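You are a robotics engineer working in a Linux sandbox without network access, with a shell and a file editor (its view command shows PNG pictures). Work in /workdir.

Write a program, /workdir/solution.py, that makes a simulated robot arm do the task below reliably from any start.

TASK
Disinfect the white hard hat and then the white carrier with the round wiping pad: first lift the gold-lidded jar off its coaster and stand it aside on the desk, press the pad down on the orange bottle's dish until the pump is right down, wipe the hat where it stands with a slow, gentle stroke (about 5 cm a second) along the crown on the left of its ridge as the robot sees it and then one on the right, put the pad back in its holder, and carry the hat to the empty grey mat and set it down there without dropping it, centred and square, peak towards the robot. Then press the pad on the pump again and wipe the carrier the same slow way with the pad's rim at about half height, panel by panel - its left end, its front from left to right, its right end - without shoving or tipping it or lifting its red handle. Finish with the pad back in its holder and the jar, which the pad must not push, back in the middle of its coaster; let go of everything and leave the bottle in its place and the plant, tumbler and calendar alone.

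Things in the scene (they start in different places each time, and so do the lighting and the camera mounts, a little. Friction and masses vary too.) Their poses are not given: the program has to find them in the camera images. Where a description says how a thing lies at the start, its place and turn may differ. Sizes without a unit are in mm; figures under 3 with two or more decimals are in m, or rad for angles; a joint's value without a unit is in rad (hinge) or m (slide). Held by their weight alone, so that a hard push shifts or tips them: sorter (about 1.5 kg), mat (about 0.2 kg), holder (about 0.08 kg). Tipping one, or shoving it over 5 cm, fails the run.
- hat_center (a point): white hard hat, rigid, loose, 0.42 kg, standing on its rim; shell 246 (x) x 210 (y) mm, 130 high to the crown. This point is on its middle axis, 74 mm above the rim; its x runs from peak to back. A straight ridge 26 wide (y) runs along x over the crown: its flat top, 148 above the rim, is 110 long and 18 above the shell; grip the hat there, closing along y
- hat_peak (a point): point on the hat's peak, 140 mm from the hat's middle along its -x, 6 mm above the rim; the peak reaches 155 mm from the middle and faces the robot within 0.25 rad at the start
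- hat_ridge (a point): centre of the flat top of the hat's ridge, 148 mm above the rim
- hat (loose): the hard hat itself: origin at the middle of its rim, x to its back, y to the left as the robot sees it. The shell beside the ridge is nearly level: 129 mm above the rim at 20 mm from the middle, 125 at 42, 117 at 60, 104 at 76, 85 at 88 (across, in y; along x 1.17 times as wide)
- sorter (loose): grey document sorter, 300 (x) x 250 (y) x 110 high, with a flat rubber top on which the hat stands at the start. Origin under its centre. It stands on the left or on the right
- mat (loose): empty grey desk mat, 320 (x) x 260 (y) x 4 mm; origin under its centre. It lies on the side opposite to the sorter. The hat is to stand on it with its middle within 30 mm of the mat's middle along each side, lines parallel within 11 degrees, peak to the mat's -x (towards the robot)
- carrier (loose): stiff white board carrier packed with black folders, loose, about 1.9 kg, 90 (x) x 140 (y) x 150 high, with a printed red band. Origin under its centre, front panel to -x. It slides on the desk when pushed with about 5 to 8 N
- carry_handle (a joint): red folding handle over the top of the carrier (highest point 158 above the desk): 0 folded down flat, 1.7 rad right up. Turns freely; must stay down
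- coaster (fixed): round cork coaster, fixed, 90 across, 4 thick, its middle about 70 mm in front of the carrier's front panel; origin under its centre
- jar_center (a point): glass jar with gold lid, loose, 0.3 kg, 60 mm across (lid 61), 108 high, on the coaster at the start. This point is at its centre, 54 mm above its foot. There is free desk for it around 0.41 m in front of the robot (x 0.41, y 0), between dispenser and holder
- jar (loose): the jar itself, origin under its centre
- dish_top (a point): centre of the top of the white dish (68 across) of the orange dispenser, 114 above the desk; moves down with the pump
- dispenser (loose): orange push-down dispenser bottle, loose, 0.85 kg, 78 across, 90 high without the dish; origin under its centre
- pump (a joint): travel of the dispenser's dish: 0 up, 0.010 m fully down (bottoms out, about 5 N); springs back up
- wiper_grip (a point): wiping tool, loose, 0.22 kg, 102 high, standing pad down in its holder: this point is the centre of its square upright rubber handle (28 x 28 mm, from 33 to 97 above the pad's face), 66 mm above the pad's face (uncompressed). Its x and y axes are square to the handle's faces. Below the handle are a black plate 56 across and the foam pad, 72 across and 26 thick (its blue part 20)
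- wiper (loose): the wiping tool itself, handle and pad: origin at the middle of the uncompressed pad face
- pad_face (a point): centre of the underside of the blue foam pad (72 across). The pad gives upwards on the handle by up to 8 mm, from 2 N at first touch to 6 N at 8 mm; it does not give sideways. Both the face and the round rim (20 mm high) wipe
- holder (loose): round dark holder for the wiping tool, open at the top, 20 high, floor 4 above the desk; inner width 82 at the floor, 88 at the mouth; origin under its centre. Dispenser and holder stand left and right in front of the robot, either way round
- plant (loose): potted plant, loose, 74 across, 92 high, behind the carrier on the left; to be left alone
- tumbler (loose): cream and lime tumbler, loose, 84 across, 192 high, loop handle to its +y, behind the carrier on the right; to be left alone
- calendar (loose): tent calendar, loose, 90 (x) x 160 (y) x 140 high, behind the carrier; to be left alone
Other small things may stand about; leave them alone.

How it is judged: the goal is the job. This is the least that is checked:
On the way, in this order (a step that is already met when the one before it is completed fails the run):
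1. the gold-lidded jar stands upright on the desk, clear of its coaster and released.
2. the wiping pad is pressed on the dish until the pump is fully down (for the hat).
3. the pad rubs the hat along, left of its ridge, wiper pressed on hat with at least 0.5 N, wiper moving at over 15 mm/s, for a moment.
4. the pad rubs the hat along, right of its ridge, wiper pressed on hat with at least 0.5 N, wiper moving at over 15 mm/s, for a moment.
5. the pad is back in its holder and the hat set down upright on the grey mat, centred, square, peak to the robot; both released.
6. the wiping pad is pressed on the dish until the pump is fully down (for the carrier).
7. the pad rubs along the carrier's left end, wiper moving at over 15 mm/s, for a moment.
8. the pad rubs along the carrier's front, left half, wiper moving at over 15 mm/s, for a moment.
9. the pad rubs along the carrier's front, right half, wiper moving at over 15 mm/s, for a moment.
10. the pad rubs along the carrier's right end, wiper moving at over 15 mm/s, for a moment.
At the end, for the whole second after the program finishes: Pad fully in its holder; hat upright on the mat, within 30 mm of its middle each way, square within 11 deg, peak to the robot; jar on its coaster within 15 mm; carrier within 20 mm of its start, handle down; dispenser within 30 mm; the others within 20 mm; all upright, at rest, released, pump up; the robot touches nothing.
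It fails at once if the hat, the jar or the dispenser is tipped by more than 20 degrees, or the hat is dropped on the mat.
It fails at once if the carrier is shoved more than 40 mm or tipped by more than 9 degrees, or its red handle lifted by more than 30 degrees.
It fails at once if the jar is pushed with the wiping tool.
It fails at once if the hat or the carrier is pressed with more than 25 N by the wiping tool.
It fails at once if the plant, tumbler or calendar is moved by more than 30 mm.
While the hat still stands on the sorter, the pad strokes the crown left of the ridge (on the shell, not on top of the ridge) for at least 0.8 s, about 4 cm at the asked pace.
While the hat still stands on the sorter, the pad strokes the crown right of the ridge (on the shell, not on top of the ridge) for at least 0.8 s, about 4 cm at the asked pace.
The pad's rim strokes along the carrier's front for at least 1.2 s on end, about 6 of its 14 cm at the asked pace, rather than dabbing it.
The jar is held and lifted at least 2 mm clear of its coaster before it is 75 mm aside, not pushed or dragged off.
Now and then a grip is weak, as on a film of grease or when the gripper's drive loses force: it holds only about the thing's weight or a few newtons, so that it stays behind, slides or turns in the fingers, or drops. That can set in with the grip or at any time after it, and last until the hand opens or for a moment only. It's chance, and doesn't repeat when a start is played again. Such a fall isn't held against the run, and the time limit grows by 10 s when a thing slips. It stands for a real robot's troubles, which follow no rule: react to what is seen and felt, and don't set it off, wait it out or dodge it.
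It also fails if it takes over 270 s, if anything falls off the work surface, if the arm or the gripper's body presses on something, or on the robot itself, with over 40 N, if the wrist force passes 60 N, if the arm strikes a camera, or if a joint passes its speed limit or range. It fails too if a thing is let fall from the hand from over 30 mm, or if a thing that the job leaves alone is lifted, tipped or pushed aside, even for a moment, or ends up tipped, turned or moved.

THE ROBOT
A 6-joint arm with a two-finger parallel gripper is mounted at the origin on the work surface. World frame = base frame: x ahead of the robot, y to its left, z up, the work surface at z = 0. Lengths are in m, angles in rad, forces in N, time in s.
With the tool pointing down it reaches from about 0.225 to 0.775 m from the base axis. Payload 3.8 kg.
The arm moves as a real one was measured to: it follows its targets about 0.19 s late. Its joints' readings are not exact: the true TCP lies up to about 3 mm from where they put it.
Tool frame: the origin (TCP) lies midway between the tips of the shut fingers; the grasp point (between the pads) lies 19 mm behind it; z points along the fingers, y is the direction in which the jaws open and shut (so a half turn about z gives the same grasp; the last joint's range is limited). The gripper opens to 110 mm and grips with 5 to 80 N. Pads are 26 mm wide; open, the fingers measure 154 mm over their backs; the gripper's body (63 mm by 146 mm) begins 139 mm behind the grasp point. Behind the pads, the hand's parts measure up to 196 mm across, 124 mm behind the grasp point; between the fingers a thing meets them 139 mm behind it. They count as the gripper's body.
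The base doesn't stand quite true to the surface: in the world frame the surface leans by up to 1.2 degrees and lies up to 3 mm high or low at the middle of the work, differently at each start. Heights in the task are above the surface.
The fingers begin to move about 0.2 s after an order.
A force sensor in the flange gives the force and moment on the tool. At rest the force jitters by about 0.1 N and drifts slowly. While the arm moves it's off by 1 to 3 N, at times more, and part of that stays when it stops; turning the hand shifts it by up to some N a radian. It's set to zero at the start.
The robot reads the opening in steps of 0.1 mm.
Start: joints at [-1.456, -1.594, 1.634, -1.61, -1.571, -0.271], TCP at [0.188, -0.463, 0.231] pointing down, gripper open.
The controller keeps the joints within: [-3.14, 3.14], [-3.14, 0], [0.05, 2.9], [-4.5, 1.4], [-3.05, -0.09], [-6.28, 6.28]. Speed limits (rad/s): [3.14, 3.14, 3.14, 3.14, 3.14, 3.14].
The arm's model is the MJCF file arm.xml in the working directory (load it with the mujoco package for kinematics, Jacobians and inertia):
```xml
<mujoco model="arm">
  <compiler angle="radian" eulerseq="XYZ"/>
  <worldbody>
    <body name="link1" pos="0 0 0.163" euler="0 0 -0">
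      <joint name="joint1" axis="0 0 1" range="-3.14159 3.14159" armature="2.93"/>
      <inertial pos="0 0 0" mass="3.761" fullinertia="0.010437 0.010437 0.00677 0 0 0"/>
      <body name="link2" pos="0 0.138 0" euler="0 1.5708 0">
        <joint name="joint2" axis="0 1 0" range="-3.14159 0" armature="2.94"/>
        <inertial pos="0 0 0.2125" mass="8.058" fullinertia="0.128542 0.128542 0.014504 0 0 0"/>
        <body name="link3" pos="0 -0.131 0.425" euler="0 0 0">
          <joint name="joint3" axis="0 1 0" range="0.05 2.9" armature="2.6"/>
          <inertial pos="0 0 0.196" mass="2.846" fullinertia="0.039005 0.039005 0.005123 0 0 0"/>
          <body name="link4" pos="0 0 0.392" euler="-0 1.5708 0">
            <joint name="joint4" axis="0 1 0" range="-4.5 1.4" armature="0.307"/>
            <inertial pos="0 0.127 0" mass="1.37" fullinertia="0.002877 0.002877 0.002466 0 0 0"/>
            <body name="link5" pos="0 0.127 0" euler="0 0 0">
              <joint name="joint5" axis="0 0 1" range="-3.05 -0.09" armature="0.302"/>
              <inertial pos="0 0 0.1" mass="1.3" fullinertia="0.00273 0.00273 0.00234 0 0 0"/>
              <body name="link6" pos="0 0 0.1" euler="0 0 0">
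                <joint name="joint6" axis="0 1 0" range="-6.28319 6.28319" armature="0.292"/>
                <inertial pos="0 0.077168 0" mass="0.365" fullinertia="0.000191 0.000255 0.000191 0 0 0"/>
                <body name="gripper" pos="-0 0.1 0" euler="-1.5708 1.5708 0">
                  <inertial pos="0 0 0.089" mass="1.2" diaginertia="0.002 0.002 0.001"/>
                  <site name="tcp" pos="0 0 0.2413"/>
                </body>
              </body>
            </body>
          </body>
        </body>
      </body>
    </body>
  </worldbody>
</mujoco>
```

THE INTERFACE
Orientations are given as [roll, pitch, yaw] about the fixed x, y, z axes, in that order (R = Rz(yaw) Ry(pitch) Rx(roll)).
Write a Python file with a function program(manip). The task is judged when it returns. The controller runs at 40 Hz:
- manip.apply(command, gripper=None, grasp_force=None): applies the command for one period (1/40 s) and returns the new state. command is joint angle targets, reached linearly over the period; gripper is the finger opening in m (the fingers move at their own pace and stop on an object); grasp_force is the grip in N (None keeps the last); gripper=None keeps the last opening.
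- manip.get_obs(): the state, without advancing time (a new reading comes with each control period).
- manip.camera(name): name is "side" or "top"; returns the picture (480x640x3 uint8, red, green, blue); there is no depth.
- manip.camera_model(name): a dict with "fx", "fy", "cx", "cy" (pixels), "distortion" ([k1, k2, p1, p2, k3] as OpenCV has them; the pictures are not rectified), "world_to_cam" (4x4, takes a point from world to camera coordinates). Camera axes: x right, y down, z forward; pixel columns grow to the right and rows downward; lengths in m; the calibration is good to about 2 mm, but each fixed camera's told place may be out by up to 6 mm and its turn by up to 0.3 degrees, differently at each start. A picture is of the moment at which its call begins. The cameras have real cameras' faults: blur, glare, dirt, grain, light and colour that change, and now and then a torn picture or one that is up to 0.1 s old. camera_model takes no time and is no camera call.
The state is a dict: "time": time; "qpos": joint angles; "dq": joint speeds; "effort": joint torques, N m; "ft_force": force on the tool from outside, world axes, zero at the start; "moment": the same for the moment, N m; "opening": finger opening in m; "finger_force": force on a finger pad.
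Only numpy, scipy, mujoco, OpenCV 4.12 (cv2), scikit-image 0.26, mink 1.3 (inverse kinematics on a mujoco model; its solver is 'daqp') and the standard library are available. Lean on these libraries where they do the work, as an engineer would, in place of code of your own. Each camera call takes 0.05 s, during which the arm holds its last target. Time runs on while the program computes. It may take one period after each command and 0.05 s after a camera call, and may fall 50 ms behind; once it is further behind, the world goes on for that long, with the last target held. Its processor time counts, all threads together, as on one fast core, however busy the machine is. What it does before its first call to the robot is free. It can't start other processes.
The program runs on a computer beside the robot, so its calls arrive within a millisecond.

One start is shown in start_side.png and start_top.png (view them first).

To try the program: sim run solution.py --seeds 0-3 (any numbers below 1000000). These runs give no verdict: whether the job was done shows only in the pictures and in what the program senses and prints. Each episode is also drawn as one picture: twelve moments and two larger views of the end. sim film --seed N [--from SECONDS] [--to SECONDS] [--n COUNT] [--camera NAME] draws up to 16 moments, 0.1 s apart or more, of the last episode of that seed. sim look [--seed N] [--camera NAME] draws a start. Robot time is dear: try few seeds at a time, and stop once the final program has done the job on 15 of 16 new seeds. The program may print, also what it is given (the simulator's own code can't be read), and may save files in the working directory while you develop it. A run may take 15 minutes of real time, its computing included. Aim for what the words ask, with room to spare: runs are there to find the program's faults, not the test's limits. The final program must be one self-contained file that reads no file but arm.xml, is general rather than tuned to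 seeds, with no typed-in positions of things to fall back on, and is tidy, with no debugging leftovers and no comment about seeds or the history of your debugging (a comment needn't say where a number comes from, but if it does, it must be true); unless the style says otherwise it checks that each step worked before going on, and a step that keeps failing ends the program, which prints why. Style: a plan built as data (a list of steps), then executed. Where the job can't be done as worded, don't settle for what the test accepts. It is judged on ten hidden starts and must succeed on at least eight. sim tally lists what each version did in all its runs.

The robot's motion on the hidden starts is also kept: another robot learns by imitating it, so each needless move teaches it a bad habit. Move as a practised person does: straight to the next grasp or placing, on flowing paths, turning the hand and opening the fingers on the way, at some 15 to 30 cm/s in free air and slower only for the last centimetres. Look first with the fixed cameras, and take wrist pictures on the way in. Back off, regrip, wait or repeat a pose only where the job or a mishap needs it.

View /workdir/start_side.png

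View /workdir/start_top.png

```bash
cd /workdir; ls -la; sim --help; sim run --help; sim look --help; sim film --help; nproc; python -V
```

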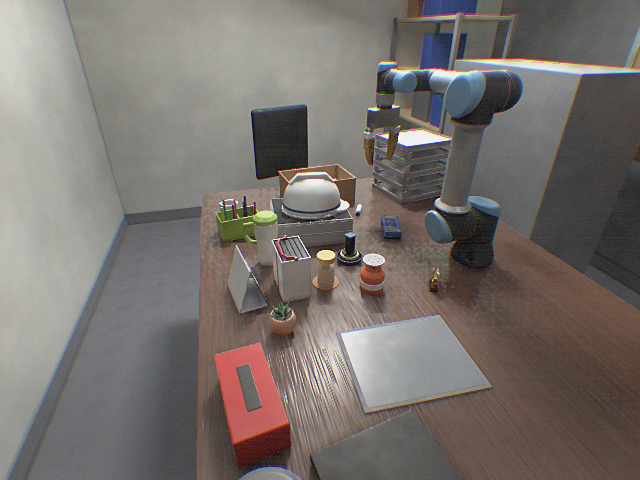

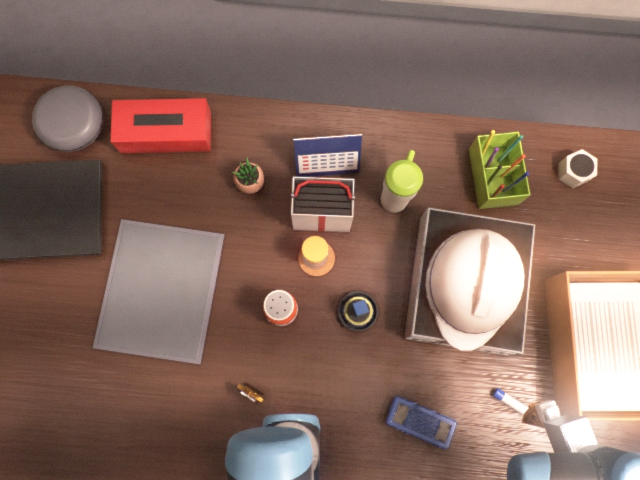

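```text
total 956
drwxr-xr-x  3 agent agent   4096 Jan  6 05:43 .
drwxr-xr-x 23 root  root    4096 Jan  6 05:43 ..
-rw-r--r--  1 agent agent   1907 Jan  1  1970 arm.xml
drwxr-xr-x  2 agent agent   4096 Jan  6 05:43 pics
-rw-r--r--  1 agent agent 528106 Jan  1  1970 start_side.png
-rw-r--r--  1 agent agent 432243 Jan  1  1970 start_top.png
usage: sim [-h] {run,look,film,tally} ...

positional arguments:
  {run,look,film,tally}

options:
  -h, --help            show this help message and exit
usage: sim run [-h] [--seeds SEEDS] [--film] program

positional arguments:
  program

options:
  -h, --help     show this help message and exit
  --seeds SEEDS
  --film
usage: sim look [-h] [--seed SEED] [--camera CAMERA]

options:
  -h, --help       show this help message and exit
  --seed SEED
  --camera CAMERA
usage: sim film [-h] [--seed SEED] [--from START] [--to STOP] [--n N]
                [--camera CAMERA]

options:
  -h, --help       show this help message and exit
  --seed SEED
  --from START
  --to STOP
  --n N
  --camera CAMERA
4
Python 3.13.15
```

```bash
cd /workdir; mkdir -p dev/cap; cat > dev/cap.py <<'E'
import numpy as np, pickle, time, os
def program(manip):
    d={'obs':manip.get_obs()}
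    for c in('top','side'):
        d[c+'_m']=manip.camera_model(c)
        d[c]=[manip.camera(c) for i in range(5)]
    n=len(os.listdir('dev/cap'))
    key='%.5f'%d['top_m']['world_to_cam'][0][3]
    pickle.dump(d,open('dev/cap/%s.pkl'%key,'wb'))
    print(key,d['obs'],d['top_m'],d['side_m'])
E
time sim run dev/cap.py --seeds 0-1; ls dev/cap pics
```

```text
seed 0: ran (1.8 s)
  peaks (forces smoothed over 0.04 s; joint_speed as a share of its limit): {'wrist_N': 0.03, 'joint_speed': 0.0}
  printed:
    -0.00380 {'time': 0.0, 'qpos': array([-1.456296, -1.594296,  1.6338  , -1.610304, -1.5708  , -0.271308]), 'dq': array([ 1.74519398e-04, -3.59053130e-04, -2.73257158e-04, -4.01660719e-04,
           -5.97553610e-04,  7.96602599e-05]), 'effort': array([-1.79719977e-01, -2.29307525e+01, -2.46007141e+01, -2.86133321e+00,
            1.24927299e-02,  8.26453629e-03]), 'ft_force': array([0., 0., 0.]), 'moment': array([-7.09474017e-05, -9.98252608e-04,  6.03853384e-04]), 'finger_force': 0.0, 'opening': 0.110473} {'fx': 606.3, 'fy': 606.3, 'cx': 316.5, 'cy': 245.0, 'distortion': array([0.0227, 0.    , 0.    , 0.    , 0.    ]), 'world_to_cam': array([[-0.02258027, -0.99965607, -0.01333665, -0.00379822],
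           [-0.976004  ,  0.024932  , -0.21632058,  0.60399642],
           [ 0.21657869,  0.00813204, -0.97623129,  1.34308448],
           [ 0.        ,  0.        ,  0.        ,  1.        ]])} {'fx': 366.35, 'fy': 366.46, 'cx': 321.98, 'cy': 233.03, 'distortion': array([-0.0326 ,  0.03686, -0.00016, -0.00024, -0.01284]), 'world_to_cam': array([[-0.96442406,  0.26343279,  0.02212244,  0.56411882],
           [ 0.10732754,  0.46664914, -0.87790624,  0.09110174],
           [-0.24159271, -0.84429956, -0.47832125,  1.34922576],
           [ 0.        ,  0.        ,  0.        ,  1.        ]])}
seed 1: ran (1.8 s)
  peaks (forces smoothed over 0.04 s; joint_speed as a share of its limit): {'wrist_N': 0.02, 'joint_speed': 0.0}
  printed:
    0.02145 {'time': 0.0, 'qpos': array([-1.456296, -1.594296,  1.6338  , -1.610304, -1.5708  , -0.271296]), 'dq': array([-1.12141719e-04,  1.12333942e-04, -8.38214243e-04,  3.41271510e-05,
            3.31388874e-04,  5.87106552e-04]), 'effort': array([ 4.07538083e-01, -2.33990308e+01, -2.45524826e+01, -2.83079412e+00,
            8.08958921e-02,  1.93556882e-02]), 'ft_force': array([0., 0., 0.]), 'moment': array([0.01157032, 0.0077131 , 0.00435982]), 'finger_force': 0.0, 'opening': 0.110473} {'fx': 606.3, 'fy': 606.3, 'cx': 316.5, 'cy': 245.0, 'distortion': array([0.0227, 0.    , 0.    , 0.    , 0.    ]), 'world_to_cam': array([[-3.70417534e-02, -9.99281722e-01, -7.99683336e-03,
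             2.14515403e-02],
           [-9.77569667e-01,  3.78948584e-02, -2.07175111e-01,
             6.01443967e-01],
           [ 2.07329340e-01,  1.43332355e-04, -9.78271191e-01,
             1.36974885e+00],
           [ 0.00000000e+00,  0.00000000e+00,  0.00000000e+00,
             1.00000000e+00]])} {'fx': 366.35, 'fy': 366.46, 'cx': 321.98, 'cy': 233.03, 'distortion': array([-0.0326 ,  0.03686, -0.00016, -0.00024, -0.01284]), 'world_to_cam': array([[-0.95785473,  0.28722385, -0.00409501,  0.55861302],
           [ 0.13898541,  0.45092834, -0.88167266,  0.06527086],
           [-0.25139086, -0.84508348, -0.47184377,  1.37370608],
           [ 0.        ,  0.        ,  0.        ,  1.        ]])}
2 run
dev/cap:
-0.00380.pkl
0.02145.pkl

pics:

real	0m8.872s
user	0m0.046s
sys	0m0.000s
```

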